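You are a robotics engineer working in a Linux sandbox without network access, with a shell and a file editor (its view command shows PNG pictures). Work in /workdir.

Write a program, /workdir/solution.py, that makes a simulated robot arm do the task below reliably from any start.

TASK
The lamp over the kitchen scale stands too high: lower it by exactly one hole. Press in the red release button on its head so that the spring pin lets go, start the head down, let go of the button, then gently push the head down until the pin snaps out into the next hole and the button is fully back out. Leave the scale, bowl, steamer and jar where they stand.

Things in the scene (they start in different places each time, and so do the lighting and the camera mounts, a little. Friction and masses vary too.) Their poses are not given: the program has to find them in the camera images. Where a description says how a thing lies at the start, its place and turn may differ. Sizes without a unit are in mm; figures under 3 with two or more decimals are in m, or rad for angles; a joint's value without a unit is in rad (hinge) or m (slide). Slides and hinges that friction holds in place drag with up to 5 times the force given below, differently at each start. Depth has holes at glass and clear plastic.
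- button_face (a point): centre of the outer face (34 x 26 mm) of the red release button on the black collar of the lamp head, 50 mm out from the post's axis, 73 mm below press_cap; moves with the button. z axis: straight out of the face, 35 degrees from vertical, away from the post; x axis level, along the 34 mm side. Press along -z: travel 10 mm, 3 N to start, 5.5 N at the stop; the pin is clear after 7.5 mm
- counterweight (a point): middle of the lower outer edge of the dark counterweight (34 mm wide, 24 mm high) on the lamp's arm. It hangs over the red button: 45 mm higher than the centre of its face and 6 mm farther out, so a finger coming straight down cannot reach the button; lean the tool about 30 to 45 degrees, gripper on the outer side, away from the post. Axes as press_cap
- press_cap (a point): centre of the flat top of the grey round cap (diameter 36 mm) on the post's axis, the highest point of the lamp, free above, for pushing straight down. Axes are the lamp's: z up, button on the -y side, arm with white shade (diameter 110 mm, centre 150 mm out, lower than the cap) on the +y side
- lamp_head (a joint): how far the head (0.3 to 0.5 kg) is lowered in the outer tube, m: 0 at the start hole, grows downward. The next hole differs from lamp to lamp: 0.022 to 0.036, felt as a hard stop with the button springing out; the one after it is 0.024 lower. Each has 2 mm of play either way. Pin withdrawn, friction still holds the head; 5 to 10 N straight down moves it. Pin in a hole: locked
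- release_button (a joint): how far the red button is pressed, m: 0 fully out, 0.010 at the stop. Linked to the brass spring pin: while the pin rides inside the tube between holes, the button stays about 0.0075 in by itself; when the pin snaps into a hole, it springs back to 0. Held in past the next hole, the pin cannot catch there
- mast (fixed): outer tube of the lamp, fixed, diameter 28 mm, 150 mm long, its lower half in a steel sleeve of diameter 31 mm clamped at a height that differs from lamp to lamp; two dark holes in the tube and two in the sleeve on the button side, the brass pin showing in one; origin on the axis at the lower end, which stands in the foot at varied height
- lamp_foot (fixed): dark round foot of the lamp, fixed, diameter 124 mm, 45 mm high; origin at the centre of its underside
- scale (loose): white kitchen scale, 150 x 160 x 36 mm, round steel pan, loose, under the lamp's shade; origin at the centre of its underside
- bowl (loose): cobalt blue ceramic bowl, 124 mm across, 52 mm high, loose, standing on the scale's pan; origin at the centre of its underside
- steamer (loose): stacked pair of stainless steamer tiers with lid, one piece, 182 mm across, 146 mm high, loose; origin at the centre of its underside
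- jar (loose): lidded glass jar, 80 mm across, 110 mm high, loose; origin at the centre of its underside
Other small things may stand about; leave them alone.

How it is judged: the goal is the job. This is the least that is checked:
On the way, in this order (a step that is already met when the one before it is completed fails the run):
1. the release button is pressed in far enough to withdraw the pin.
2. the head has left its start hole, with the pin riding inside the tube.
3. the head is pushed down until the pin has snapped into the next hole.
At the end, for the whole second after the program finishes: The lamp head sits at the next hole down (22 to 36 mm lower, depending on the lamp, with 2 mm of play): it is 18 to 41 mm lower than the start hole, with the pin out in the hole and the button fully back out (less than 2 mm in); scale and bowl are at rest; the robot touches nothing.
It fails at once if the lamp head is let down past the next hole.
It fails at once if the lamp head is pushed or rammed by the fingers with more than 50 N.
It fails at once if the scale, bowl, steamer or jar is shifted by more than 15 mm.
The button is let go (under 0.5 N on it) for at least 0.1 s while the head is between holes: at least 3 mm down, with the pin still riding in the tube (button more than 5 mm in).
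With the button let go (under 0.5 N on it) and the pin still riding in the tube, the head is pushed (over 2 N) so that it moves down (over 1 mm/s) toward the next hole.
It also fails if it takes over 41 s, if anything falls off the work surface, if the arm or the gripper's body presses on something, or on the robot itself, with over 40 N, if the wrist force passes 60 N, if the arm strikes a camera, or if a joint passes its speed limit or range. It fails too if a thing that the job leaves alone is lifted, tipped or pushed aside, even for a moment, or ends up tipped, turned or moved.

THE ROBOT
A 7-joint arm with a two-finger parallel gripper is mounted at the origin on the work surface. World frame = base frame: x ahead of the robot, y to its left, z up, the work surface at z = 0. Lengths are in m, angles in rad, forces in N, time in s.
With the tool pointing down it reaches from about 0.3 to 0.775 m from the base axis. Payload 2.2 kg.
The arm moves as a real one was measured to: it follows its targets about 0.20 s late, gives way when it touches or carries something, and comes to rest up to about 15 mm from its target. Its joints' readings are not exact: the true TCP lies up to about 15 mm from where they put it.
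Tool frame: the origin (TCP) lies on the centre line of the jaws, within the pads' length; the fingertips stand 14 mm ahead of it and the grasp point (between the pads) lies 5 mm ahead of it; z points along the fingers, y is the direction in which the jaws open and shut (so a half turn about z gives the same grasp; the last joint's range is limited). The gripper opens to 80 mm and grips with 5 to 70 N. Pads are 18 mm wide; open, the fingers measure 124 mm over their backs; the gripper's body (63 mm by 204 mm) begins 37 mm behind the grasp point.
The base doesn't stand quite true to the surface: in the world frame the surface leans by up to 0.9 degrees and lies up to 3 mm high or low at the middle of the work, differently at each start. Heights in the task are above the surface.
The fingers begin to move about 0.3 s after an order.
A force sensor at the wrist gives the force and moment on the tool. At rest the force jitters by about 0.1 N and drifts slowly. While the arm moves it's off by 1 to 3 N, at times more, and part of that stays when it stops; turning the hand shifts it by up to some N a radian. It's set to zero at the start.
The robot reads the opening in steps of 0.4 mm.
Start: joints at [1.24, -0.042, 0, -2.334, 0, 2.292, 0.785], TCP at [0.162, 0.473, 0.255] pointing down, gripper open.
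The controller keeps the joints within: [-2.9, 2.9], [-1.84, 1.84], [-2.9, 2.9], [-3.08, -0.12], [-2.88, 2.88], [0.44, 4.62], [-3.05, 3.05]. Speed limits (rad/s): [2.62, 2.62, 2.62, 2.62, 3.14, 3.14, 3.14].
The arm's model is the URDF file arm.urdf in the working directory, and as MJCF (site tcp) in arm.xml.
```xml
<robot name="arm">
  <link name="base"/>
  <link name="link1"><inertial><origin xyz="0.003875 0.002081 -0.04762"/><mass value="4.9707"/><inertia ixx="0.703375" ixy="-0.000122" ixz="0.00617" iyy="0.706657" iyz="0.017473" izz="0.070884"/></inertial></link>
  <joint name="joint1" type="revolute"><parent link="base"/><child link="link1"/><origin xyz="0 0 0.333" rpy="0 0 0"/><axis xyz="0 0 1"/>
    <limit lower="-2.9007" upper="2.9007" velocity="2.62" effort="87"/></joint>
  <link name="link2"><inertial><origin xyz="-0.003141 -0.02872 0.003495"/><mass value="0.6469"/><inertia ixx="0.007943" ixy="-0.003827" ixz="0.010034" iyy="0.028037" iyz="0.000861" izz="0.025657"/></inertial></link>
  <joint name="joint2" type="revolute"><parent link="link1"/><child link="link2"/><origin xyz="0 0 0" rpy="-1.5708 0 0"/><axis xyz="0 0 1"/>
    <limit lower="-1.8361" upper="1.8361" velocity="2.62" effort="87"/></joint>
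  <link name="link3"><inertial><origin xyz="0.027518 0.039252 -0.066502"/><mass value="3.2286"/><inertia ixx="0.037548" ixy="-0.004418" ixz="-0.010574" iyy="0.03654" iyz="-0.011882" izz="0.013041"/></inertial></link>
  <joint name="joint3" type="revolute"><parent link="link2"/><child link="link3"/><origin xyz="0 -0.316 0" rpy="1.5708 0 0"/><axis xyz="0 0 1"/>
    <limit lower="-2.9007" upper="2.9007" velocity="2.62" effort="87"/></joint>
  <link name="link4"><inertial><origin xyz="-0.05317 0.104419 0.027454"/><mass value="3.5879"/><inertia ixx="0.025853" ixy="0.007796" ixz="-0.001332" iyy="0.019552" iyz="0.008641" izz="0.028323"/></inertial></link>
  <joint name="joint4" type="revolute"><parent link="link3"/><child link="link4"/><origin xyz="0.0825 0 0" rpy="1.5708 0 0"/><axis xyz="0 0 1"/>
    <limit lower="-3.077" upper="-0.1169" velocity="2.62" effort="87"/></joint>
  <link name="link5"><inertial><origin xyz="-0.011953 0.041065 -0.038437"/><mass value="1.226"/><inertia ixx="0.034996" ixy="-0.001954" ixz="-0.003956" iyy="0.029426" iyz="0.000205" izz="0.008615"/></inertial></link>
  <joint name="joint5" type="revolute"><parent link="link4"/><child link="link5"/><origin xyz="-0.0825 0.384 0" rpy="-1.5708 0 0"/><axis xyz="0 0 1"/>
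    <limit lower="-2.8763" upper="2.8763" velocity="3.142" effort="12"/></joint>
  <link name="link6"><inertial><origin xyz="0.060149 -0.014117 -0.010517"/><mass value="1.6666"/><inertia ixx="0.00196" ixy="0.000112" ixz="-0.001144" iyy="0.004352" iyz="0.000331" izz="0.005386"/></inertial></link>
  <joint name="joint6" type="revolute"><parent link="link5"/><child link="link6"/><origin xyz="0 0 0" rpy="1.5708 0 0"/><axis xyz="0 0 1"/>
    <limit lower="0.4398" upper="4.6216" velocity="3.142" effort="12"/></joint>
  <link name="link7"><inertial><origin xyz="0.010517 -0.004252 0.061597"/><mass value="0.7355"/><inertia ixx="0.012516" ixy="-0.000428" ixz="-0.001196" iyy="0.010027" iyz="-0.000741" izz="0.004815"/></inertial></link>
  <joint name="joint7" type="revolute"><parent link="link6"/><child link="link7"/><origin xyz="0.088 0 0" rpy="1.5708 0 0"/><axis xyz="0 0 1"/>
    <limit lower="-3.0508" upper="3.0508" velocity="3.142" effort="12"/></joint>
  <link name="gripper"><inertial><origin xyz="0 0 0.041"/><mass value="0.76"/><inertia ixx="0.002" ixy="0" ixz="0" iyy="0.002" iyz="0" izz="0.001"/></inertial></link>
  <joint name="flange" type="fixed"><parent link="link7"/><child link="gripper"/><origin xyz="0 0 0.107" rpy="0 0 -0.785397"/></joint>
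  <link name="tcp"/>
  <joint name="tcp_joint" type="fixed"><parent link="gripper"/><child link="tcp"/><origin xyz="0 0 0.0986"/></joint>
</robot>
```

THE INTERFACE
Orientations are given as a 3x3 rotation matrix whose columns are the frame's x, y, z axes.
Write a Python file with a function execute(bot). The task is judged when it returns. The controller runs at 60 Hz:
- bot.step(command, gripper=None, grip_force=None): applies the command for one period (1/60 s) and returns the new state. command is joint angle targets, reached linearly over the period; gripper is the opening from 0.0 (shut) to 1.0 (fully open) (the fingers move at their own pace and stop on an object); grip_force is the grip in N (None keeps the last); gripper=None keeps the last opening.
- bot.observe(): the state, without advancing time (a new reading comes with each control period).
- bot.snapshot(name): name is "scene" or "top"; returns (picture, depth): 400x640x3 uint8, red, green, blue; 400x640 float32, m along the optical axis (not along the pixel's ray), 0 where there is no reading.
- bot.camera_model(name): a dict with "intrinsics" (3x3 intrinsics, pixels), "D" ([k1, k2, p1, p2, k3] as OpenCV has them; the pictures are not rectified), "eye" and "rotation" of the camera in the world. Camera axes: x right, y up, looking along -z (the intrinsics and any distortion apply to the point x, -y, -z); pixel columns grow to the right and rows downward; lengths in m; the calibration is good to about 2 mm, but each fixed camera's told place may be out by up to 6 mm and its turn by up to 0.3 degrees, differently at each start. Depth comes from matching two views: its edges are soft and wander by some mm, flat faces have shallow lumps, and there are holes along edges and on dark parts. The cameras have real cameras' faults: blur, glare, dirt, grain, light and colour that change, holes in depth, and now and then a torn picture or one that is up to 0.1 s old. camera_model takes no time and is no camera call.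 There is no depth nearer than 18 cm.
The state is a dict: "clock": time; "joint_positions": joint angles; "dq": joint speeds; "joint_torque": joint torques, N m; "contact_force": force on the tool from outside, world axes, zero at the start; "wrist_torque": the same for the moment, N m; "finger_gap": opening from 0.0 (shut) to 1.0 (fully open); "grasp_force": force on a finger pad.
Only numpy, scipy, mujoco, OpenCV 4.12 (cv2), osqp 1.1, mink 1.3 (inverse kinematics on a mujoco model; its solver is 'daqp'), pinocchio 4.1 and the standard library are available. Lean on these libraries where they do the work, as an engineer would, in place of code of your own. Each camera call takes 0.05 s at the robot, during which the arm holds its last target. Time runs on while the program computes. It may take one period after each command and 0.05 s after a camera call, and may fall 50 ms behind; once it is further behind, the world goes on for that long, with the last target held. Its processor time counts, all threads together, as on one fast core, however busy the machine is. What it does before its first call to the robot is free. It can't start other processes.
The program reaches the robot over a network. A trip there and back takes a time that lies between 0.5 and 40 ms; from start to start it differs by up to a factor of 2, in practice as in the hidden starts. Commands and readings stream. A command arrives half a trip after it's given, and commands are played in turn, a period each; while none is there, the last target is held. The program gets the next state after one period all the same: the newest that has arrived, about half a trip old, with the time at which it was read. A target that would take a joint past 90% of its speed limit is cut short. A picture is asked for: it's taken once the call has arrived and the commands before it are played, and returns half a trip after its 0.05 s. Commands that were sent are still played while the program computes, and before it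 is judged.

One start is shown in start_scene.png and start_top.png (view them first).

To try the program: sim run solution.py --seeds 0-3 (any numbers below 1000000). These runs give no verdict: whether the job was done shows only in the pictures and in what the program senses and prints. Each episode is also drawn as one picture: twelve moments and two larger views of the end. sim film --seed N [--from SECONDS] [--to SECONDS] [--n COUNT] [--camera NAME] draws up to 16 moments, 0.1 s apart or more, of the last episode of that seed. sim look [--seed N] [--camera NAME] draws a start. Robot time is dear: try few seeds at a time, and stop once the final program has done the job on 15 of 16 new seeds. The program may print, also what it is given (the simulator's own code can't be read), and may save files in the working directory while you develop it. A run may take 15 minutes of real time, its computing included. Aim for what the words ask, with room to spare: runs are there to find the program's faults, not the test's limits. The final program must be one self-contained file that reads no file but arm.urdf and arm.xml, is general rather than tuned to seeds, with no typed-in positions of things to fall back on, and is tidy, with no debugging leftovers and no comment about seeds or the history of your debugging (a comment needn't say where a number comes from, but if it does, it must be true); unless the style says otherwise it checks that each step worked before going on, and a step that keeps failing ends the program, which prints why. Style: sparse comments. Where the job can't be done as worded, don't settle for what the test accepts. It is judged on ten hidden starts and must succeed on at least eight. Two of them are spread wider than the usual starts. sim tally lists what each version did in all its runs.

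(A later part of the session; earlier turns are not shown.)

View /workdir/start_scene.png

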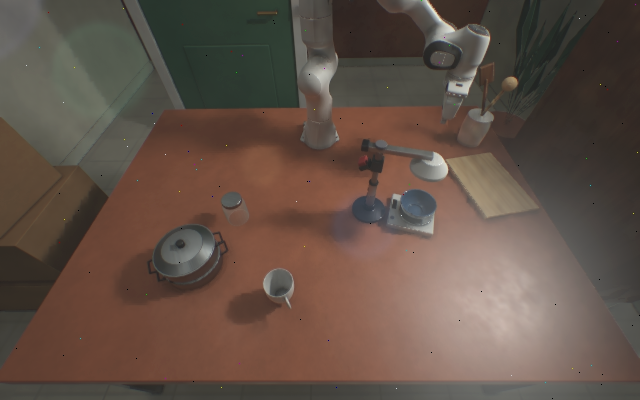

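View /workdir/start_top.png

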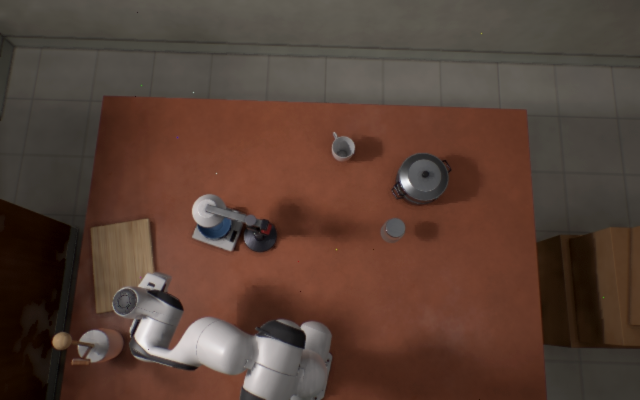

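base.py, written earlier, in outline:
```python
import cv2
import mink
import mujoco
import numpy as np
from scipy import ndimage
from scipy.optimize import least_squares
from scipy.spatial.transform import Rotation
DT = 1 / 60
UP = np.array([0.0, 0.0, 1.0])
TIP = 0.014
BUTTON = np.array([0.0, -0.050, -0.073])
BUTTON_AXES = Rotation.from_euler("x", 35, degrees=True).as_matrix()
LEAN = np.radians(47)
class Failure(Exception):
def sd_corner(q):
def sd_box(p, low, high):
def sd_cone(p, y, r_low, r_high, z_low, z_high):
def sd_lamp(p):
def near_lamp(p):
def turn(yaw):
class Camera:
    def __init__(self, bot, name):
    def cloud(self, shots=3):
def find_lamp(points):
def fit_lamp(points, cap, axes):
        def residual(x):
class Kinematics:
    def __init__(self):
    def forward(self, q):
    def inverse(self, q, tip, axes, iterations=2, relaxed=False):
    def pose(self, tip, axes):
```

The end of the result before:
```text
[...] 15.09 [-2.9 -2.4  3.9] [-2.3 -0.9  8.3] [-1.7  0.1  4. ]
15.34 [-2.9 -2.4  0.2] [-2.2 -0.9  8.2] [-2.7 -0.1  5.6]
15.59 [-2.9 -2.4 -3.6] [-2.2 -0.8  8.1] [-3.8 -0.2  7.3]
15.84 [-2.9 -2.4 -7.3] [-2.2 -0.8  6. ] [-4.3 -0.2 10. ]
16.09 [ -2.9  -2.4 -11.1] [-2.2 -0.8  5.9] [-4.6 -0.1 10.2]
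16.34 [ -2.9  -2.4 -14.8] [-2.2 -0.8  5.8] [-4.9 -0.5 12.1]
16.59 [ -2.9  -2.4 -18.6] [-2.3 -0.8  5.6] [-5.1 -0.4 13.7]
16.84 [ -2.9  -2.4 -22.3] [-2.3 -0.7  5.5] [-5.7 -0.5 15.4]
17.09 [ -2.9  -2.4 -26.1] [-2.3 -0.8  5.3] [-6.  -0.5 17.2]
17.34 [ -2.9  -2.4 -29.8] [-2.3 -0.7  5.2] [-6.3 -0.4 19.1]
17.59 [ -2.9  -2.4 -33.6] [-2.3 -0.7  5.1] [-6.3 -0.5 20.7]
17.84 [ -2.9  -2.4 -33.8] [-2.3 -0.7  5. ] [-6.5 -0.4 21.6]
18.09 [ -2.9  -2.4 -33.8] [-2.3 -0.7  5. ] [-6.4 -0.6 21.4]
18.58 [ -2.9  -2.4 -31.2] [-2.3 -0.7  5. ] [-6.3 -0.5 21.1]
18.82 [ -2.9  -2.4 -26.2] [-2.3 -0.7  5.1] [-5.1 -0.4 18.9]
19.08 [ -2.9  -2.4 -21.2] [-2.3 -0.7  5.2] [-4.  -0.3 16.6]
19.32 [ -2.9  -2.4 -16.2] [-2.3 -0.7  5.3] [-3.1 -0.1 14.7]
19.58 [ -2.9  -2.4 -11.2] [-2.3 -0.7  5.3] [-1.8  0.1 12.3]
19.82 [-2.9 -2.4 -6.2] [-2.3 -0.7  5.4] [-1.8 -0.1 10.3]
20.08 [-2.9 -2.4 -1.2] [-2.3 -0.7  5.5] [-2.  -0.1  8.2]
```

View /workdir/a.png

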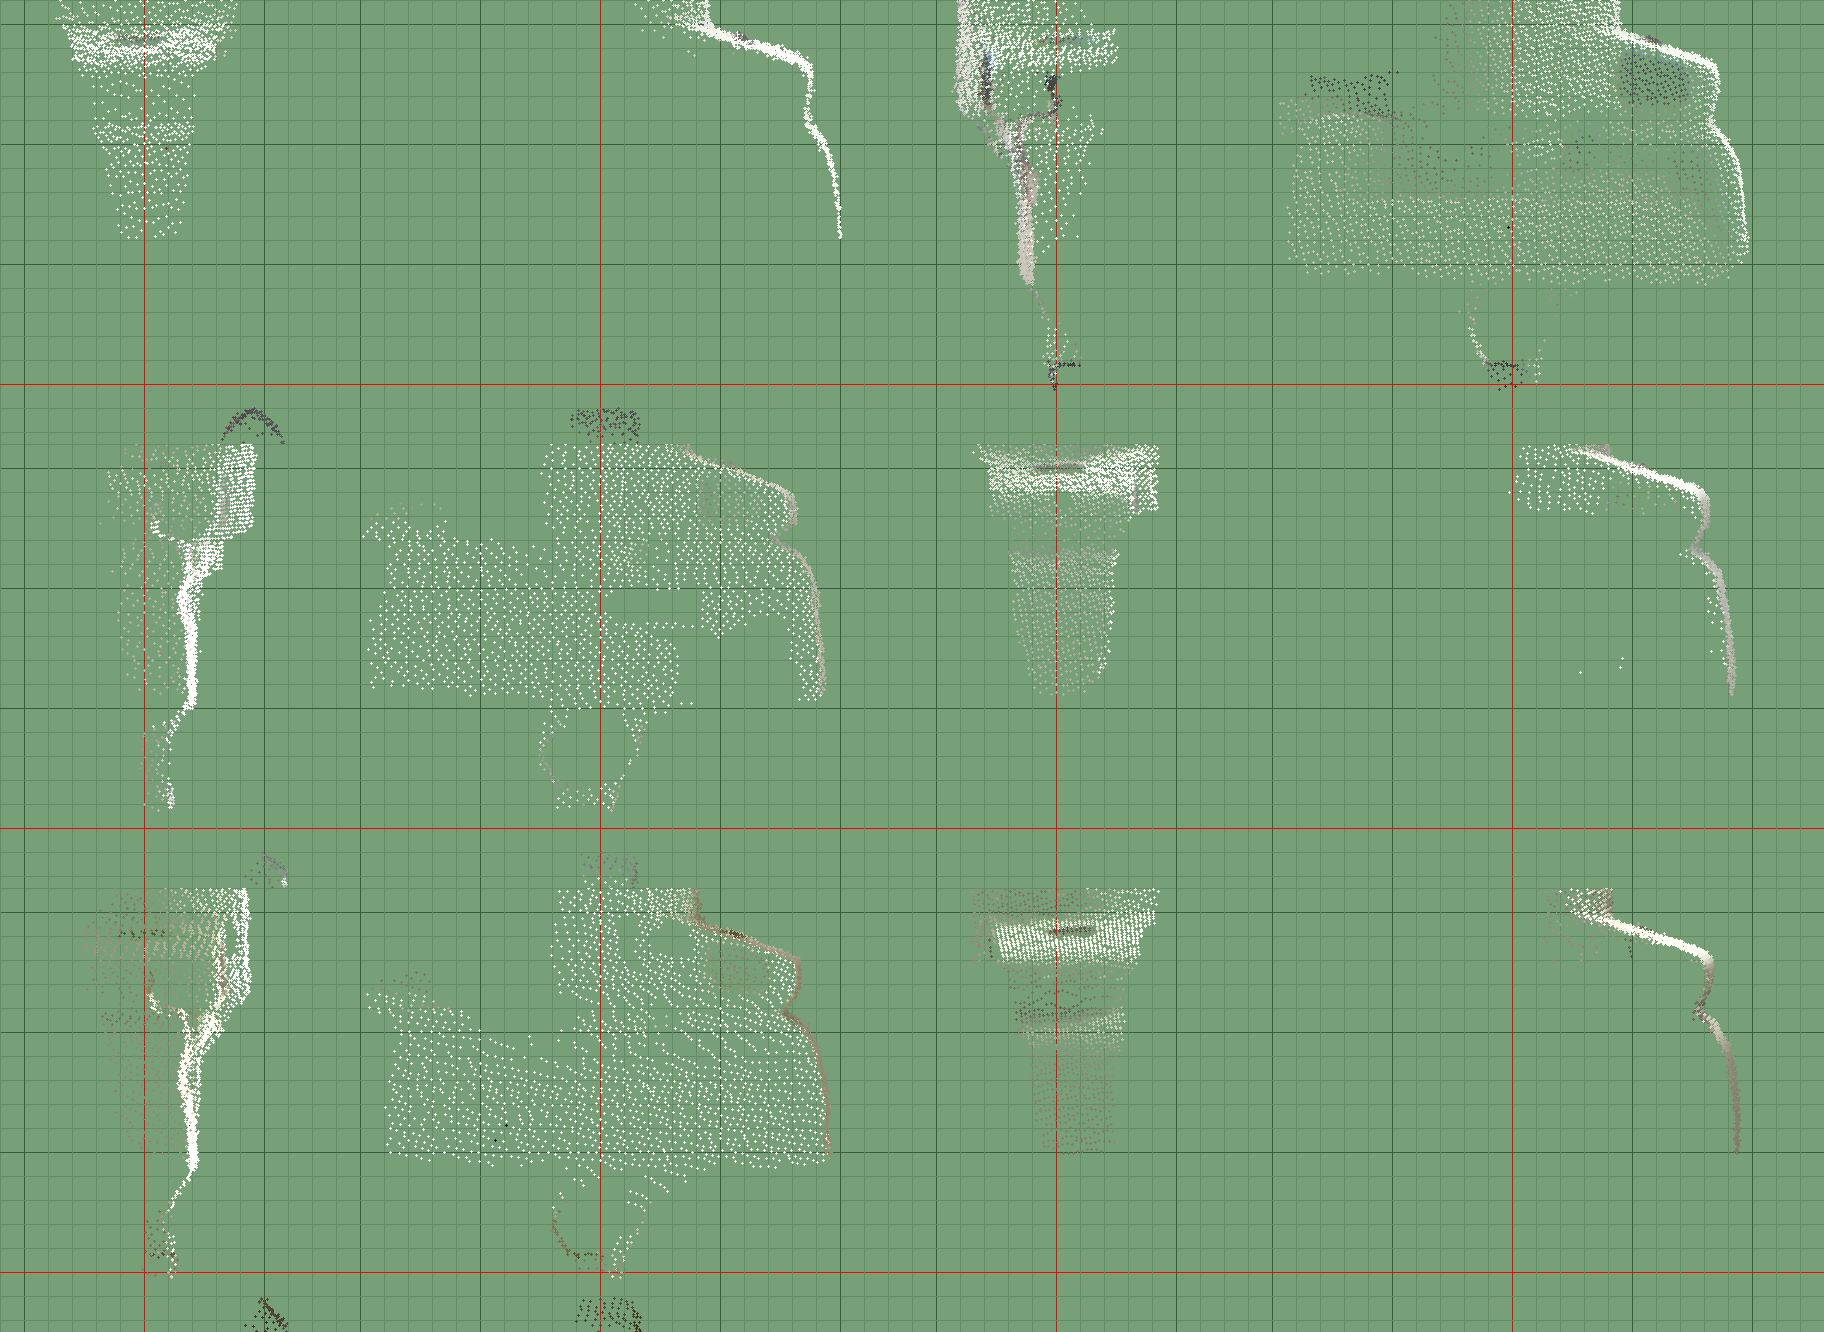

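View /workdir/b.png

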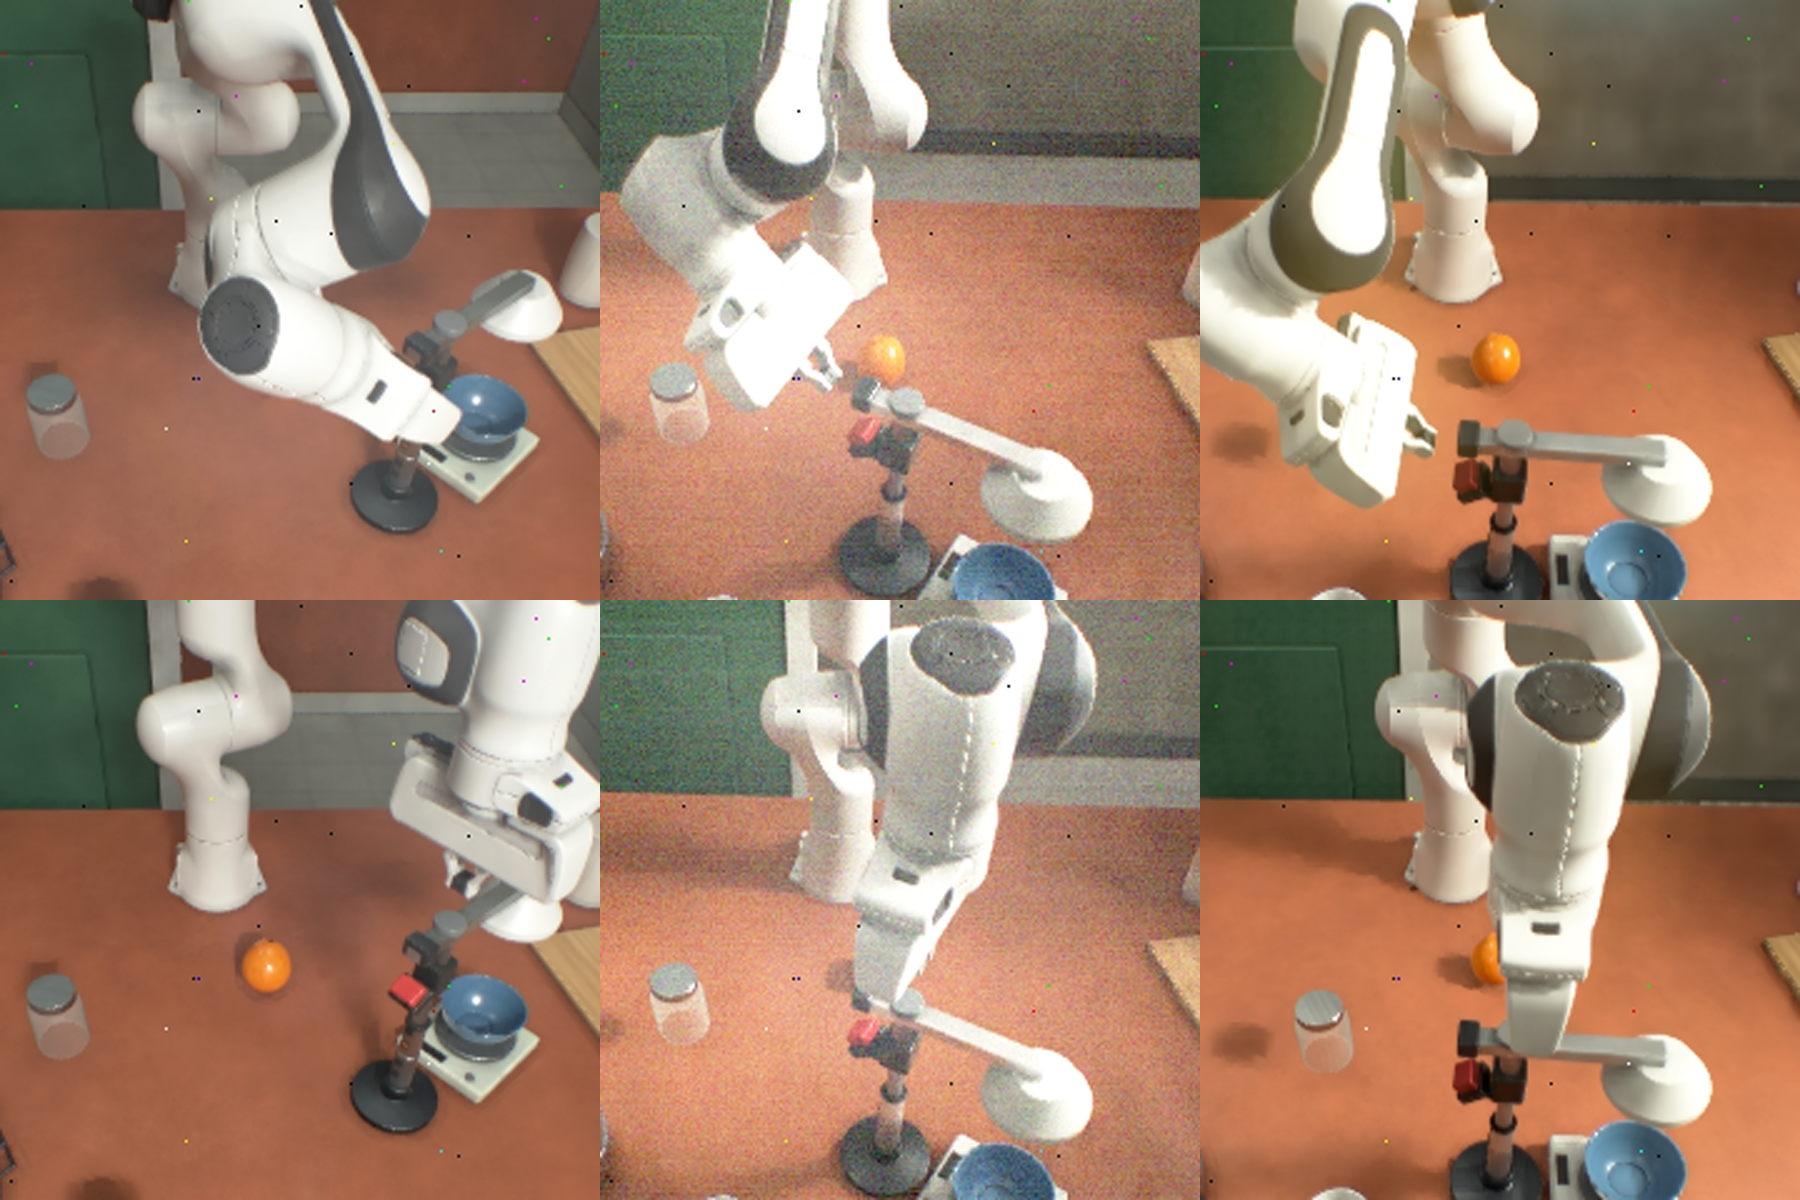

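```bash
cd /workdir; cat > fith.py <<'E'
from base import *
import pickle,glob
np.set_printoptions(precision=1,suppress=True,linewidth=200)
names='hx hy taperx tapery round ztop rfl zfl cx cy cz0 cz1 cslope fx fy0 fy1 bulge zb'.split()
s0=np.array([19,101,0.0,.1,8,-111,44,-116,29,88,-112,-134,.35,10,9,22,31.5,-85.])
def sdf(p,s):
    hx,hy,tx,ty,rd,zt,rfl,zfl,cx,cy,cz0,cz1,cs,fx,fy0,fy1,bul,zb=s
    x,y,z=abs(p[:,0]),p[:,1],p[:,2];back=-46-z
    body=sd_corner(np.c_[x-hx-tx*back+rd,abs(y)-hy+ty*back+rd,abs(z-(zt-46)/2)-(-46-zt)/2+rd])-rd
    neck=sd_cone(p,0,bul,hx,-115,zb)
    fl=sd_cone(p,0,rfl,rfl,-200,zfl)
    con=sd_corner(np.c_[x-cx,y-cy,-y,z-cz0,(cz1-cs*(cy-y)-z)/np.hypot(1,cs)])
    fin=sd_corner(np.c_[x-fx,abs(y)-np.minimum(fy0-z*.6,fy1),abs(z+25)-25])
    return np.min([body,neck,fl,con,fin],0)
D=[]
for f in sorted(glob.glob('data/h*.pkl')):
    o=pickle.load(open(f,'rb'))
    for P,C,(p,R),im in o['obs'][:2]:
        L=(P-p)@R*1e3;m=(abs(L[:,0])<60)&(abs(L[:,1])<130)&(L[:,2]>-160)&(L[:,2]<15)&(sd_lamp((P-o['cap'])@o['A'])>.008);D.append((L[m],R))
X=[np.zeros(6) for d in D];s=s0
loc=lambda P,x:(P-x[:3])@Rotation.from_rotvec(x[3:],degrees=True).as_matrix()
for it in range(8):
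    for i,(P,R) in enumerate(D):X[i]=least_squares(lambda x:np.r_[sdf(loc(P,x),s),x[3:]*2],X[i],loss='soft_l1',f_scale=1.5).x
    L=np.vstack([loc(D[i][0],X[i]) for i in range(len(D))])
    s=least_squares(lambda s:np.r_[sdf(L,s),(s-s0)*.3],s,loss='soft_l1',f_scale=1.5).x
print(dict(zip(names,s.round(2).tolist())))
for i in range(len(D)):print(X[i],D[i][1]@X[i][:3],np.std(sdf(loc(D[i][0],X[i]),s)).round(2),len(D[i][0]))
e=sdf(L,s);col=cv2.applyColorMap(np.clip(128+e*25,0,255).astype(np.uint8)[:,None],cv2.COLORMAP_JET)[:,0]
ims=[]
for a,b,r,o_,H in((0,2,60,160,180),(1,2,115,160,180),(1,0,115,90,180)):
    sc=3.4;I=np.full((int(H*sc),int(2*r*sc),3),30,np.uint8)
    for g in range(-200,200,10):
        c=(150,150,150) if g==0 else (90,90,90) if g%50==0 else (50,50,50)
        cv2.line(I,(int((g+r)*sc),0),(int((g+r)*sc),999),c);cv2.line(I,(0,int((g+o_)*sc)),(999,int((g+o_)*sc)),c)
    for l,c in zip(L,col):cv2.circle(I,(int((l[a]+r)*sc),int((l[b]+o_)*sc)),1,c.tolist(),-1)
    ims.append(I)
cv2.imwrite('a.png',np.hstack(ims))
E
python3 fith.py
```

View /workdir/a.png

```text
{'hx': 19.31, 'hy': 104.54, 'taperx': -0.03, 'tapery': 0.2, 'round': -2.42, 'ztop': -110.3, 'rfl': 43.24, 'zfl': -116.38, 'cx': 32.56, 'cy': 84.84, 'cz0': -111.21, 'cz1': -136.94, 'cslope': 0.29, 'fx': 9.46, 'fy0': 14.31, 'fy1': 26.78, 'bulge': 41.34, 'zb': -88.42}
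[ 2.3 -1.3  0.8  1.4  1.8 -0.5] [-2.3  0.9  1.2] 1.1 1039
[ 9.  -6.5 -0.1  3.   2.6 -0.5] [-10.7   3.    0.1] 2.29 3356
[  0.2 -11.6  -8.3   3.3  -0.4  -0.3] [-13.    0.1   5.8] 2.32 2158
[  0.8 -12.7  -8.    3.7   0.2  -1.3] [-10.9   6.6   8. ] 1.23 1638
[ 1.4 -8.   2.4  2.5  0.8 -0.6] [-7.8  3.2 -0.6] 1.98 2624
[ 8.  -8.9  0.9  2.5  1.  -0.2] [-8.4  8.6 -0.9] 1.19 1806
```

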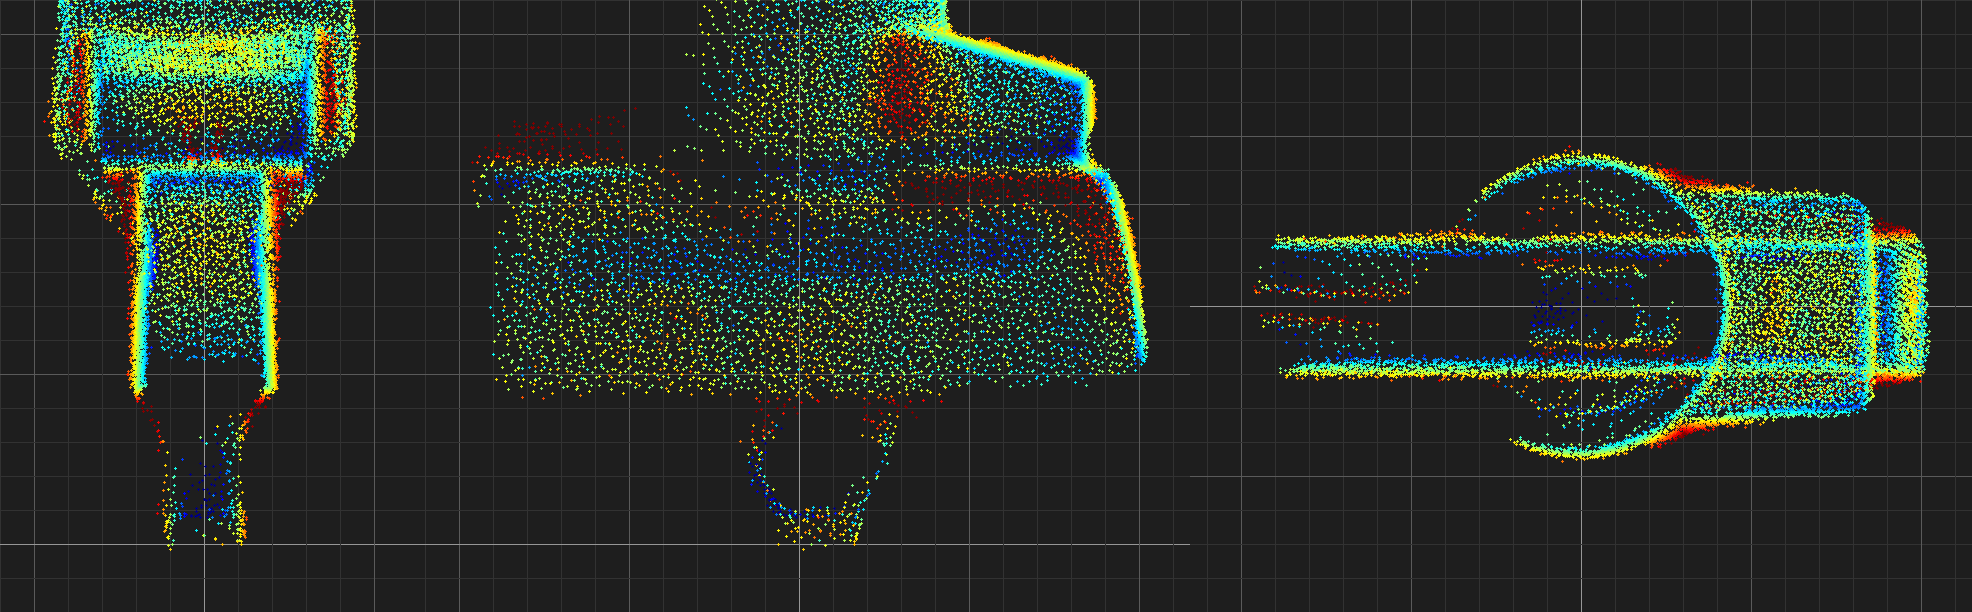

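```bash
cd /workdir; python3 - <<'E'
s=open('fith.py').read()
a=s.index("names=");b=s.index("D=[]")
s=s[:a]+'''names='hx hy hyn ty zt rfl zfl cx ct cy cz0 cz1 cslope fx fy0 fy1 bulge zb'.split()
s0=np.array([19,100,100,.1,-111,44,-116,29,.1,88,-112,-134,.35,10,9,22,31.5,-85.])
def sdf(p,s):
    hx,hy,hyn,ty,zt,rfl,zfl,cx,ct,cy,cz0,cz1,cs,fx,fy0,fy1,bul,zb=s
    x,y,z=abs(p[:,0]),p[:,1],p[:,2];back=-46-z
    body=sd_corner(np.c_[x-hx,abs(y)-hy+ty*back**2/60,abs(z-(zt-46)/2)-(-46-zt)/2])
    neck=sd_cone(p,0,bul,hx,-115,zb)
    fl=sd_cone(p,0,rfl,rfl,-200,zfl)
    con=sd_corner(np.c_[x-cx-ct*(cy-y),y-cy,-y,z-cz0,(cz1-cs*(cy-y)-z)/np.hypot(1,cs)])
    fin=sd_corner(np.c_[x-fx,abs(y)-np.minimum(fy0-z*.6,fy1),abs(z+25)-25])
    return np.min([body,neck,fl,con,fin],0)
'''+s[b:]
s=s.replace("x[3:]*2],X[i],loss='soft_l1',f_scale=1.5","np.repeat(x[3:],RW)],X[i],loss='soft_l1',f_scale=1.5").replace("D=[]","RW=150;D=[]").replace("range(8)","range(14)")
open('fith.py','w').write(s)
E
python3 fith.py
```

View /workdir/a.png

```text
{'hx': 18.89, 'hy': 98.76, 'hyn': 100.0, 'ty': 0.14, 'zt': -107.98, 'rfl': 44.3, 'zfl': -118.19, 'cx': 29.08, 'ct': 0.15, 'cy': 85.6, 'cz0': -118.32, 'cz1': -135.92, 'cslope': 0.33, 'fx': 10.72, 'fy0': 3.77, 'fy1': 22.64, 'bulge': 119.58, 'zb': -102.68}
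[-2.3  2.3  2.6 -0.3  0.3  0. ] [ 1.6  1.7 -3.4] 1.07 1039
[ 7.8 -1.3  2.5  0.7  1.4 -0.3] [-5.9  5.3 -2.5] 2.22 3356
[ 0.8 -5.7 -4.9  0.4  0.3 -0.2] [-6.5 -0.1  3.9] 2.03 2158
[ 0.2 -6.8 -4.8  0.6  0.2 -0.5] [-5.9  3.3  4.8] 1.03 1638
[ 1.4 -2.5  5.2 -0.   1.1 -0.6] [-2.2  4.9 -2.5] 1.84 2624
[ 7.  -3.9  3.4  0.2  0.2 -0.1] [-3.5  7.3 -3.4] 0.97 1806
```

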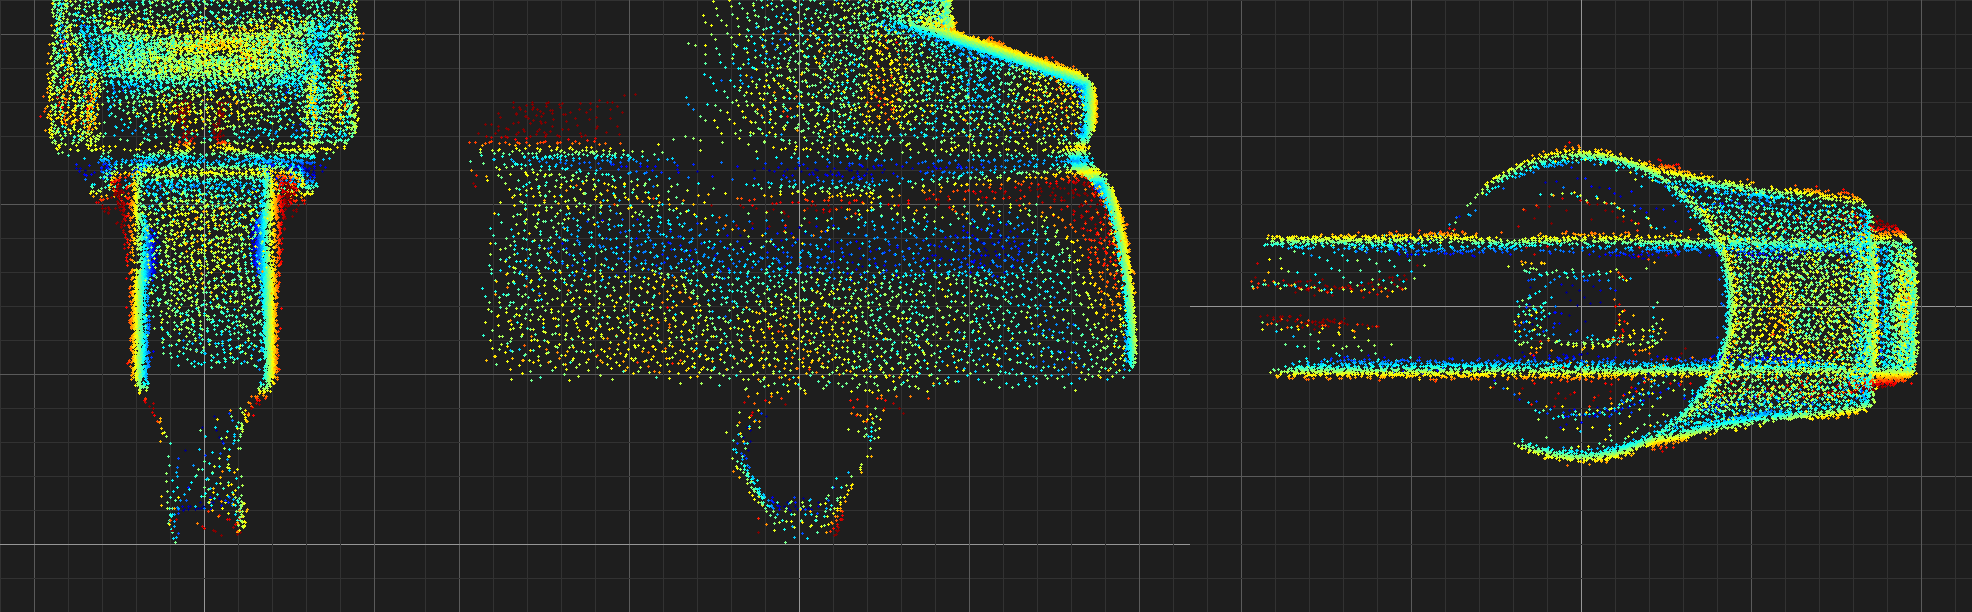

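```bash
cd /workdir; cat > solution.py <<'E'
"""Lower the lamp head by one hole: press the button, start the head, let go, push the cap.

The lamp and the hand are both located in the scene camera's depth, so that the camera's
and the arm's calibration errors cancel. Contacts are made by feel.
"""
from collections import deque

import cv2
import mink
import mujoco
import numpy as np
from scipy import ndimage
from scipy.optimize import least_squares
from scipy.spatial.transform import Rotation

DT = 1 / 60
LAG = 0.2
TIP = 0.014
UP = np.array([0.0, 0.0, 1.0])

# Lamp frame: origin on top of the cap, z up, button on the -y side.
BUTTON = np.array([0.0, -0.050, -0.073])
BUTTON_AXES = Rotation.from_euler("x", 35, degrees=True).as_matrix()
BUTTON_SINK = 0.010 * BUTTON_AXES[2, 2]

TOOL_LEAN = np.radians(45)
FORCE_LEAN = np.radians(27)
STANDOFF = 0.06
START_DROP = 0.009
MAX_FORCE = 44.0
TRIES = 3


class Failure(Exception):
    pass


def sd_corner(q):
    return np.linalg.norm(np.maximum(q, 0), axis=1) + np.minimum(q.max(axis=1), 0)


def sd_box(p, low, high):
    low, high = np.array(low), np.array(high)
    return sd_corner(np.abs(p - (low + high) / 2) - (high - low) / 2)


def sd_cone(p, y, r_low, r_high, z_low, z_high):
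    slope = (r_high - r_low) / (z_high - z_low)
    side = np.hypot(p[:, 0], p[:, 1] - y) - r_low - slope * (p[:, 2] - z_low)
    ends = np.abs(p[:, 2] - (z_low + z_high) / 2) - (z_high - z_low) / 2
    return sd_corner(np.c_[side / np.hypot(1, slope), ends])


def sd_lamp(p):
    """Signed distance to the lamp head, in the lamp's frame."""
    return np.min([
        sd_cone(p, 0, 0.018, 0.018, -0.008, 0),
        sd_box(p, (-0.011, -0.040, -0.024), (0.011, 0.150, -0.008)),
        sd_box(p, (-0.017, -0.056, -0.028), (0.017, -0.036, -0.004)),
        sd_cone(p, 0.150, 0.055, 0.028, -0.058, -0.023),
        sd_cone(p, 0, 0.0105, 0.0105, -0.170, -0.008),
        sd_box(p, (-0.018, -0.019, -0.102), (0.018, 0.019, -0.057)),
        sd_box((p - BUTTON) @ BUTTON_AXES, (-0.017, -0.013, -0.040), (0.017, 0.013, 0)),
    ], axis=0)


def sd_hand(p):
    """Signed distance to the shut hand and the wrist, in tool axes from the fingertips."""
    x, y, z = np.abs(p[:, 0]), p[:, 1], p[:, 2]
    body = np.c_[x - 0.019, np.abs(y) - 0.099 + 2.3 * (z + 0.051) ** 2, np.abs(z + 0.083) - 0.035]
    inward = 0.0856 - y
    handle = np.c_[x - 0.029 - 0.15 * inward, -inward, -y, z + 0.112, 0.95 * (-0.141 - 0.33 * inward - z)]
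    fingers = np.c_[x - 0.010, np.abs(y) - np.minimum(0.005 - 0.5 * z, 0.023), np.abs(z + 0.026) - 0.026]
    return np.min([
        sd_corner(body), sd_corner(handle), sd_corner(fingers),
        sd_cone(p, 0, 0.044, 0.044, -0.250, -0.120),
        sd_cone(p, 0, 0.040, 0.019, -0.120, -0.095),
    ], axis=0)


def within(p, low, high):
    return np.all((p > low) & (p < high), axis=1)


def near_lamp(p):
    return within(p, (-0.07, -0.08, -0.145), (0.07, 0.22, 0.025))


def turn(yaw):
    return Rotation.from_euler("z", yaw).as_matrix()


def across(vector, direction):
    return vector - (vector @ direction) * direction


class Camera:
    def __init__(self, bot, name):
        self.bot, self.name = bot, name
        model = bot.camera_model(name)
        pixels = np.mgrid[:400, :640][::-1].reshape(2, -1).T.astype(float)
        xy = cv2.undistortPoints(pixels[:, None], model["intrinsics"], model["D"])[:, 0]
        self.eye = np.array(model["eye"])
        self.rays = np.c_[xy[:, 0], -xy[:, 1], -np.ones(len(xy))] @ np.array(model["rotation"]).T

    def cloud(self):
        """World points above the table, from the median of three shots, without depth edges."""
        nearest, depth, _ = np.sort([self.bot.snapshot(self.name)[1] for _ in range(3)], axis=0)
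        kernel = np.ones((3, 3), np.uint8)
        good = ((nearest > 0) & (cv2.dilate(depth, kernel) - cv2.erode(depth, kernel) < 0.03)).ravel()
        points = self.eye + self.rays * depth.reshape(-1, 1)
        return points[good & within(points, (-0.2, -0.9, 0.1), (0.95, 0.9, 0.7))]


def search_lamp(points):
    """Rough lamp poses, best first: the cap is tried on every peak, at every turn."""
    cells = tuple(((points[:, :2] + 1) / 0.01).astype(int).T)
    height = np.zeros((200, 200))
    np.maximum.at(height, cells, points[:, 2])
    peak = ndimage.maximum_filter(height, 5)[cells]
    turns = [turn(yaw) for yaw in np.radians(np.arange(0, 360, 8))]
    guesses = []
    for top in points[(points[:, 2] == peak) & (peak > 0.2)]:
        near = points[np.linalg.norm(points - top, axis=1) < 0.22][::8] - top
        local = np.concatenate([near @ axes for axes in turns])
        inside = near_lamp(local)
        votes = np.zeros(len(local))
        votes[inside] = np.where(np.abs(sd_lamp(local[inside])) < 0.008, 1, -0.5)
        votes = votes.reshape(len(turns), -1).sum(axis=1)
        guesses.append((votes.max(), top, turns[votes.argmax()]))
    return [guess[1:] for guess in sorted(guesses, key=lambda guess: -guess[0])]


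def fit_lamp(points, cap, axes):
    """The refined pose, or None if the points there are not the lamp."""
    for scale in (0.008, 0.004, 0.002):
        near = points[near_lamp((points - cap) @ axes)]
        if len(near) < 300:
            return None
        fit = least_squares(lambda x: sd_lamp((near - cap - x[:3]) @ turn(x[3]) @ axes), np.zeros(4),
                            loss="cauchy", f_scale=scale, x_scale=[1, 1, 1, 10], max_nfev=10)
        cap, axes = cap + fit.x[:3], turn(fit.x[3]) @ axes
    return (cap, axes) if np.mean(np.abs(fit.fun) < 0.004) > 0.85 else None


class Lamp:
    def __init__(self, points, cap, axes):
        self.cap, self.axes = cap, axes
        self.drop_zero = self.button_zero = 0.0
        self.drop_zero = self.drop(points)
        self.button_zero = self.button_in(points, 0.0) or 0.0

    def local(self, points, drop=0.0):
        return (points - self.cap + drop * UP) @ self.axes

    def drop(self, points):
        """How far the head has come down, seen on its arm and shade."""
        p = self.local(points)
        p = p[within(p, (-0.06, 0.04, -0.125), (0.06, 0.21, 0.005))]
        if len(p) < 100:
            raise Failure("the lamp's shade is hidden from the camera")
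        guess = max(np.arange(0, 0.065, 0.005), key=lambda d: np.sum(np.abs(sd_lamp(p[::6] + d * UP)) < 0.003))
        fit = least_squares(lambda d: sd_lamp(p + d * UP), [guess + 1e-4], loss="cauchy", f_scale=0.002, max_nfev=10)
        return fit.x[0] - self.drop_zero

    def button_in(self, points, drop):
        """How far the button is in, or None if its face is hidden."""
        p = (self.local(points, drop) - BUTTON) @ BUTTON_AXES
        p = p[within(p, (-0.012, -0.009, -0.014), (0.012, 0.007, 0.006))]
        return -np.median(p[:, 2]) - self.button_zero if len(p) >= 6 else None

    def inward(self, lean):
        """The direction down and toward the post, leaning from the vertical."""
        return self.axes @ [0, np.sin(lean), -np.cos(lean)]


class Kinematics:
    def __init__(self):
        self.model = mujoco.MjModel.from_xml_path("arm.xml")
        self.data = mujoco.MjData(self.model)
        self.config = mink.Configuration(self.model)
        self.tool = mink.FrameTask("tcp", "site", position_cost=1.0, orientation_cost=0.5)
        self.posture = mink.PostureTask(self.model, cost=[0.01, 0.01, 0.03, 0.01, 0.02, 0.02, 0.005])
        self.limits = [mink.ConfigurationLimit(self.model, min_distance_from_limits=0.1)]

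    def forward(self, q):
        """Fingertip position and tool axes."""
        self.data.qpos[:] = q
        mujoco.mj_kinematics(self.model, self.data)
        axes = self.data.site_xmat[0].reshape(3, 3).copy()
        return self.data.site_xpos[0] + TIP * axes[:, 2], axes

    def inverse(self, q, tip, axes, iterations=2, relaxed=False):
        self.config.update(q)
        self.tool.set_target(mink.SE3.from_rotation_and_translation(mink.SO3.from_matrix(axes), tip - TIP * axes[:, 2]))
        tasks, damping = ([self.tool, self.posture], 3e-3) if relaxed else ([self.tool], 1e-4)
        for _ in range(iterations):
            step = mink.solve_ik(self.config, tasks, 1.0, "daqp", damping=damping, limits=self.limits)
            self.config.integrate_inplace(step / max(1, np.abs(step).max() / 0.3), 1.0)
        return self.config.q

    def solve(self, tip, axes):
        """An elbow-up solution, neither stretched nor folded, or None."""
        bearing = np.arctan2(tip[1], tip[0])
        roll = bearing + np.pi / 4 - np.arctan2(axes[0, 1], -axes[1, 1])
        rest = np.array([bearing, 0.2, 0, -2.0, 0, 2.2, np.clip((roll + np.pi) % (2 * np.pi) - np.pi, -2.8, 2.8)])
        self.posture.set_target(rest)
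        q = self.inverse(self.inverse(rest, tip, axes, 40, relaxed=True), tip, axes, 10)
        reached, reached_axes = self.forward(q)
        exact = np.linalg.norm(reached - tip) < 0.002 and np.abs(reached_axes - axes).max() < 0.03
        return q if exact and -2.85 < q[3] < -0.8 else None

    def plan(self, tips, pointing, jaws):
        """Joints for each fingertip position; the tool tilts along its jaws if reach demands it."""
        upright = np.column_stack([np.cross(jaws, pointing), jaws, pointing])
        for tilt in (0, 10, -10, 20, -20, 30, -30):
            axes = upright @ Rotation.from_euler("x", tilt, degrees=True).as_matrix()
            joints = [self.solve(tip, axes) for tip in tips]
            if all(q is not None for q in joints):
                return joints
        raise Failure("the lamp is out of reach")


class Arm:
    """Positions are the fingertips', as the camera would see them."""

    def __init__(self, bot):
        self.bot, self.kin = bot, Kinematics()
        self.state = bot.observe()
        self.q = np.array(self.state["joint_positions"])
        self.offset = np.zeros(3)
        self.force_zero = np.zeros(3)
        self.forces = deque(maxlen=15)
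        self.track = deque(maxlen=13)

    def pose(self):
        tip, axes = self.kin.forward(self.state["joint_positions"])
        return tip + self.offset, axes

    def tip(self):
        return self.pose()[0]

    def force(self):
        return np.mean(list(self.forces)[-4:], axis=0) - self.force_zero

    def sink_rate(self):
        return (self.track[0][2] - self.track[-1][2]) / ((len(self.track) - 1) * DT)

    def tare(self):
        self.force_zero = np.mean(self.forces, axis=0)

    def send(self, q):
        self.q = q
        self.state = self.bot.step(q, gripper=0.0, grip_force=40)
        self.forces.append(np.array(self.state["contact_force"]))
        self.track.append(self.tip())

    def hold(self, seconds):
        for _ in range(round(seconds / DT)):
            self.send(self.q)

    def move(self, goal, seconds):
        start = self.q
        steps = round(max(seconds, np.abs(goal - start).max() / 0.9) / DT)
        for s in np.arange(1, steps + 1) / steps:
            self.send(start + (goal - start) * s ** 3 * (10 - 15 * s + 6 * s * s))

    def shifted(self, shift, iterations=2):
        """The joint target with its fingertips moved by shift."""
        tip, axes = self.kin.forward(self.q)
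        return self.kin.inverse(self.q, tip + shift, axes, iterations)

    def calibrate(self, points):
        """Find how far the hand in the picture lies from where its joints put it."""
        tip, axes = self.pose()
        for scale in (0.008, 0.002):
            p = (points - tip) @ axes
            p = p[within(p, (-0.06, -0.125, -0.165), (0.06, 0.125, 0.01))]
            if len(p) < 200:
                return False
            fit = least_squares(lambda x: sd_hand(p - x), np.zeros(3), loss="soft_l1", f_scale=scale, max_nfev=15)
            tip = tip + axes @ fit.x
        offset = self.offset + tip - self.tip()
        if np.mean(np.abs(fit.fun) < 0.005) < 0.8 or np.linalg.norm(offset) > 0.035:
            return False
        self.offset = offset
        return True

    def touch(self, target, direction):
        """Creep along the line through target until the fingertips touch; whether they did."""
        self.move(self.shifted(target - 0.028 * direction - self.tip(), 10), 0.7)
        self.hold(0.2)
        self.tare()
        for _ in range(round(5 / DT)):
            error = target - self.tip()
            if error @ direction > 0.016 and np.linalg.norm(self.force()) < 1.5:
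                self.tare()
            if -self.force() @ direction > 2.0:
                return abs(error @ direction) < 0.014
            if error @ direction < -0.014 or np.linalg.norm(self.force()) > 10:
                break
            self.send(self.shifted((0.018 * direction + 2.0 * across(error, direction)) * DT))
        return False

    def push(self, direction, speed, done):
        """Push until done(), yielding sideways to keep the force along direction; False at the limit."""
        for _ in range(round(10 / DT)):
            if done():
                return True
            if np.linalg.norm(self.force()) > MAX_FORCE:
                break
            self.send(self.shifted((speed * direction + 0.0015 * across(self.force(), direction)) * DT))
        return False


class Job:
    def __init__(self, bot):
        self.arm = Arm(bot)
        self.camera = Camera(bot, "scene")
        self.lamp = self.find_lamp()
        self.drop = 0.0

    def find_lamp(self):
        tip, axes = self.arm.pose()
        for _ in range(TRIES):
            points = self.camera.cloud()
            points = points[(points[:, 2] < 0.45) & (np.hypot(points[:, 0], points[:, 1]) > 0.2)]
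            points = points[sd_hand((points - tip) @ axes) > 0.03]
            for guess in search_lamp(points)[:4]:
                pose = fit_lamp(points, *guess)
                if pose:
                    return Lamp(points, *pose)
        raise Failure("the lamp was not found")

    def locate_hand(self):
        for _ in range(TRIES):
            self.arm.hold(0.4)
            points = self.camera.cloud()
            if self.arm.calibrate(points[sd_lamp(self.lamp.local(points, self.drop)) > 0.008]):
                return
        raise Failure("the hand was not found in the picture")

    def look(self):
        """Update the head's drop; return how far the button is in, or None if it is hidden."""
        points = self.camera.cloud()
        self.drop = self.lamp.drop(points)
        return self.lamp.button_in(points, self.drop)

    def press_button(self):
        """Touch the button and push on until the head is between the holes, or will not move."""
        arm, lamp = self.arm, self.lamp
        face = lamp.cap + lamp.axes @ (BUTTON - 0.0015 * BUTTON_AXES[:, 1]) - self.drop * UP
        if not arm.touch(face, arm.pose()[1][:, 2]):
            return
        goal = arm.tip()[2] - BUTTON_SINK - (START_DROP - self.drop)
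        for _ in range(TRIES):
            moved = arm.push(lamp.inward(FORCE_LEAN), 0.016, lambda: arm.tip()[2] - LAG * arm.sink_rate() < goal)
            arm.hold(0.25)
            self.look()
            if not moved or self.drop > 0.006:
                return
            goal = arm.tip()[2] - min(START_DROP - self.drop, 0.006)

    def start_head(self):
        arm, lamp = self.arm, self.lamp
        pointing = lamp.inward(TOOL_LEAN)
        ready = lamp.cap + lamp.axes @ BUTTON - STANDOFF * pointing
        above = np.r_[ready[:2], lamp.cap[2] + 0.09]
        q_above, q_ready = arm.kin.plan([above, ready], pointing, lamp.axes[:, 0])
        arm.move(arm.shifted(max(0, above[2] + 0.02 - arm.tip()[2]) * UP, 20), 1.0)
        arm.move(q_above, 1.8)
        arm.move(q_ready, 1.0)
        for _ in range(TRIES):
            self.locate_hand()
            q_back = arm.shifted(ready - START_DROP * UP - arm.tip(), 10)
            self.press_button()
            arm.move(q_back, 1.2)
            arm.hold(0.2)
            self.look()
            if self.drop > 0.0045:
                arm.move(q_above, 0.9)
                return
        raise Failure("the head did not leave its hole")

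    def push_cap(self):
        """Push the cap down until the head stops hard; whether it did."""
        arm = self.arm
        if not arm.touch(self.lamp.cap - self.drop * UP, -UP):
            return False
        top = arm.tip()[2] + self.drop
        sliding = deque([MAX_FORCE], maxlen=60)

        def stopped():
            drop, force = top - arm.tip()[2], arm.force()[2]
            if drop > 0.045:
                return True
            if arm.sink_rate() > 0.005:
                sliding.append(force)
            return drop > 0.017 and arm.sink_rate() < 0.002 and force > np.median(sliding) + 8

        return arm.push(-UP, 0.014, stopped)

    def seat_head(self):
        arm, lamp = self.arm, self.lamp
        q_above, q_ready = arm.kin.plan([lamp.cap + 0.08 * UP, lamp.cap + 0.04 * UP], -UP, lamp.axes[:, 0])
        arm.move(q_above, 1.3)
        arm.move(q_ready, 0.5)
        for _ in range(TRIES):
            self.locate_hand()
            stopped = self.push_cap()
            arm.move(q_ready, 1.2)
            arm.hold(0.2)
            button = self.look()
            if self.drop > 0.042:
                raise Failure("the head went past the next hole")
            if self.drop > 0.018 and (stopped if button is None else button < 0.004):
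                return
        raise Failure("the pin did not snap into the next hole")


def execute(bot):
    try:
        job = Job(bot)
        job.start_head()
        job.seat_head()
        print(f"Done: the head is locked {job.drop * 1000:.0f} mm lower.")
    except Failure as failure:
        print(f"Stopped: {failure}.")
E
cat > dbg_tail.py <<'E'


import pickle
_LOG=[];_CL=[]
def _wrap(cls,name,show):
    f=getattr(cls,name)
    def g(self,*a,**k):
        r=f(self,*a,**k);show(self,a,r);return r
    setattr(cls,name,g)
_mm=lambda v:None if v is None else np.round(np.array(v)*1e3,1).tolist()
_wrap(Arm,'send',lambda s,a,r:_LOG.append(np.r_[s.state['clock'],s.kin.forward(s.q)[0]+s.offset,s.tip(),s.force(),s.q,s.state['joint_positions']]))
_wrap(Arm,'calibrate',lambda s,a,r:(_CL.append((a[0],s.kin.forward(s.state['joint_positions']),s.offset.copy())),print(f"{s.state['clock']:.1f} cal",r,_mm(s.offset))))
_wrap(Arm,'touch',lambda s,a,r:print(f"{s.state['clock']:.1f} touch",r,'err(tool)',_mm((s.tip()-a[0])@s.pose()[1]),s.force().round(1)))
_wrap(Arm,'push',lambda s,a,r:print(f"{s.state['clock']:.1f} push",r,s.force().round(1)))
_wrap(Job,'look',lambda s,a,r:print(f"{s.arm.state['clock']:.1f} look drop",_mm(s.drop),'button',_mm(r)))
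_J=[]
_wrap(Job,'__init__',lambda s,a,r:(_J.append(s),print('lamp',_mm(s.lamp.cap),round(np.degrees(np.arctan2(s.lamp.axes[1,0],s.lamp.axes[0,0]))),_mm(s.lamp.drop_zero),_mm(s.lamp.button_zero))))
_ex=execute
def execute(bot):
    _ex(bot)
    if _J:
        l=_J[0].lamp;pickle.dump(dict(cap=l.cap,A=l.axes,log=np.array(_LOG),cl=_CL),open(f'data/r{int(l.cap[0]*1000)}_{int(l.cap[1]*1000)}.pkl','wb'))
E
cat > t4.py <<'E'
from solution import *
import pickle,glob,time
np.set_printoptions(precision=1,suppress=True,linewidth=200)
class B:
    def __init__(s,o):s.o=o;s.i=0
    def camera_model(s,n):return s.o[n+'_m']
    def observe(s):return s.o['s']
    def snapshot(s,n):s.i+=1;return s.o[n][s.i%5]
for k in range(8):
    t=time.time();j=Job(B(pickle.load(open(f'data/c{k}.pkl','rb'))));t1=time.time();b=j.look();print(j.lamp.cap*1e3,j.lamp.drop_zero*1e3,j.lamp.button_zero*1e3,j.drop*1e3,b*1e3,round(t1-t,2),round(time.time()-t1,3))
a=j.arm;rng=np.random.default_rng(0)
for f in sorted(glob.glob('data/h*.pkl')):
    o=pickle.load(open(f,'rb'))
    for P,C,(p,R),im in o['obs']:
        P=P[sd_lamp((P-o['cap'])@o['A'])>.008];r=[]
        for i in range(8):
            d=rng.normal(size=3);d*=.018/np.linalg.norm(d)*(i>0);a.offset=d;a.pose=lambda:(p+a.offset,R);ok=a.calibrate(P);r.append(a.offset*1e3 if ok else [np.nan]*3)
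        print(f,r[0],np.std(r,0))
K=a.kin;q0=np.array([1.24,-0.042,0,-2.334,0,2.292,0.785])
for x,y in((.40,.3),(.42,0),(.55,-.2),(.55,.1),(.7,-.05),(.65,.25),(.74,0)):
  for yaw in(-60,-20,10,50):
    l=j.lamp;l.axes=turn(np.radians(yaw));l.cap=np.array([x,y,.33]);pt=l.inward(TOOL_LEAN);ready=l.cap+l.axes@BUTTON-STANDOFF*pt;above=np.r_[ready[:2],.42]
    try:
        qa,qr=K.plan([above,ready],pt,l.axes[:,0]);qb,qc=K.plan([l.cap+.08*UP,l.cap+.04*UP],-UP,l.axes[:,0])
    except Failure:print(x,y,yaw,'FAIL');continue
    ql=K.inverse(q0,np.array([.162,.473,.44]),K.forward(q0)[1],20);cl=[]
    G=np.mgrid[-.06:.06:.006,-.06:.21:.006,-.15:.003:.006].reshape(3,-1).T;G=G[abs(sd_lamp(G))<.002]@l.axes.T+l.cap
    for u,v in((q0,ql),(ql,qa),(qa,qr),(qa,qb)):
        cl.append(min(sd_hand((G-K.forward(q)[0])@K.forward(q)[1]).min() for q in np.linspace(u,v,20)))
    print(x,y,yaw,qr,'tilt',np.degrees([np.arcsin(K.forward(q)[1][:,2]@l.axes[:,0]) for q in(qr,qc)]),np.array(cl)*1e3)
E
OMP_NUM_THREADS=1 python3 t4.py
```

```text
[594.2  79.  337.9] -0.0228512158175374 -0.054979737715933646 -0.1431920042387329 -0.019204603911954922 0.29 0.039
[494.9 250.2 331.5] -0.22470539624404642 0.47002617982042 0.2884077876027979 0.04891989850788731 0.26 0.051
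[642.7  74.7 319.4] -0.3724031061026724 2.160381660759755 0.12745956963626937 0.46518444330032915 0.27 0.075
[518.4   1.9 321.6] -0.05196473816553145 -0.796089868665551 -0.28438848836561964 0.2371277915937729 0.22 0.04
Traceback (most recent call last):
  File "/workdir/t4.py", line 10, in <module>
    t=time.time();j=Job(B(pickle.load(open(f'data/c{k}.pkl','rb'))));t1=time.time();b=j.look();print(j.lamp.cap*1e3,j.lamp.drop_zero*1e3,j.lamp.button_zero*1e3,j.drop*1e3,b*1e3,round(t1-t,2),round(time.time()-t1,3))
                                                                                                                                                                           ~^~~~
TypeError: unsupported operand type(s) for *: 'NoneType' and 'float'
```

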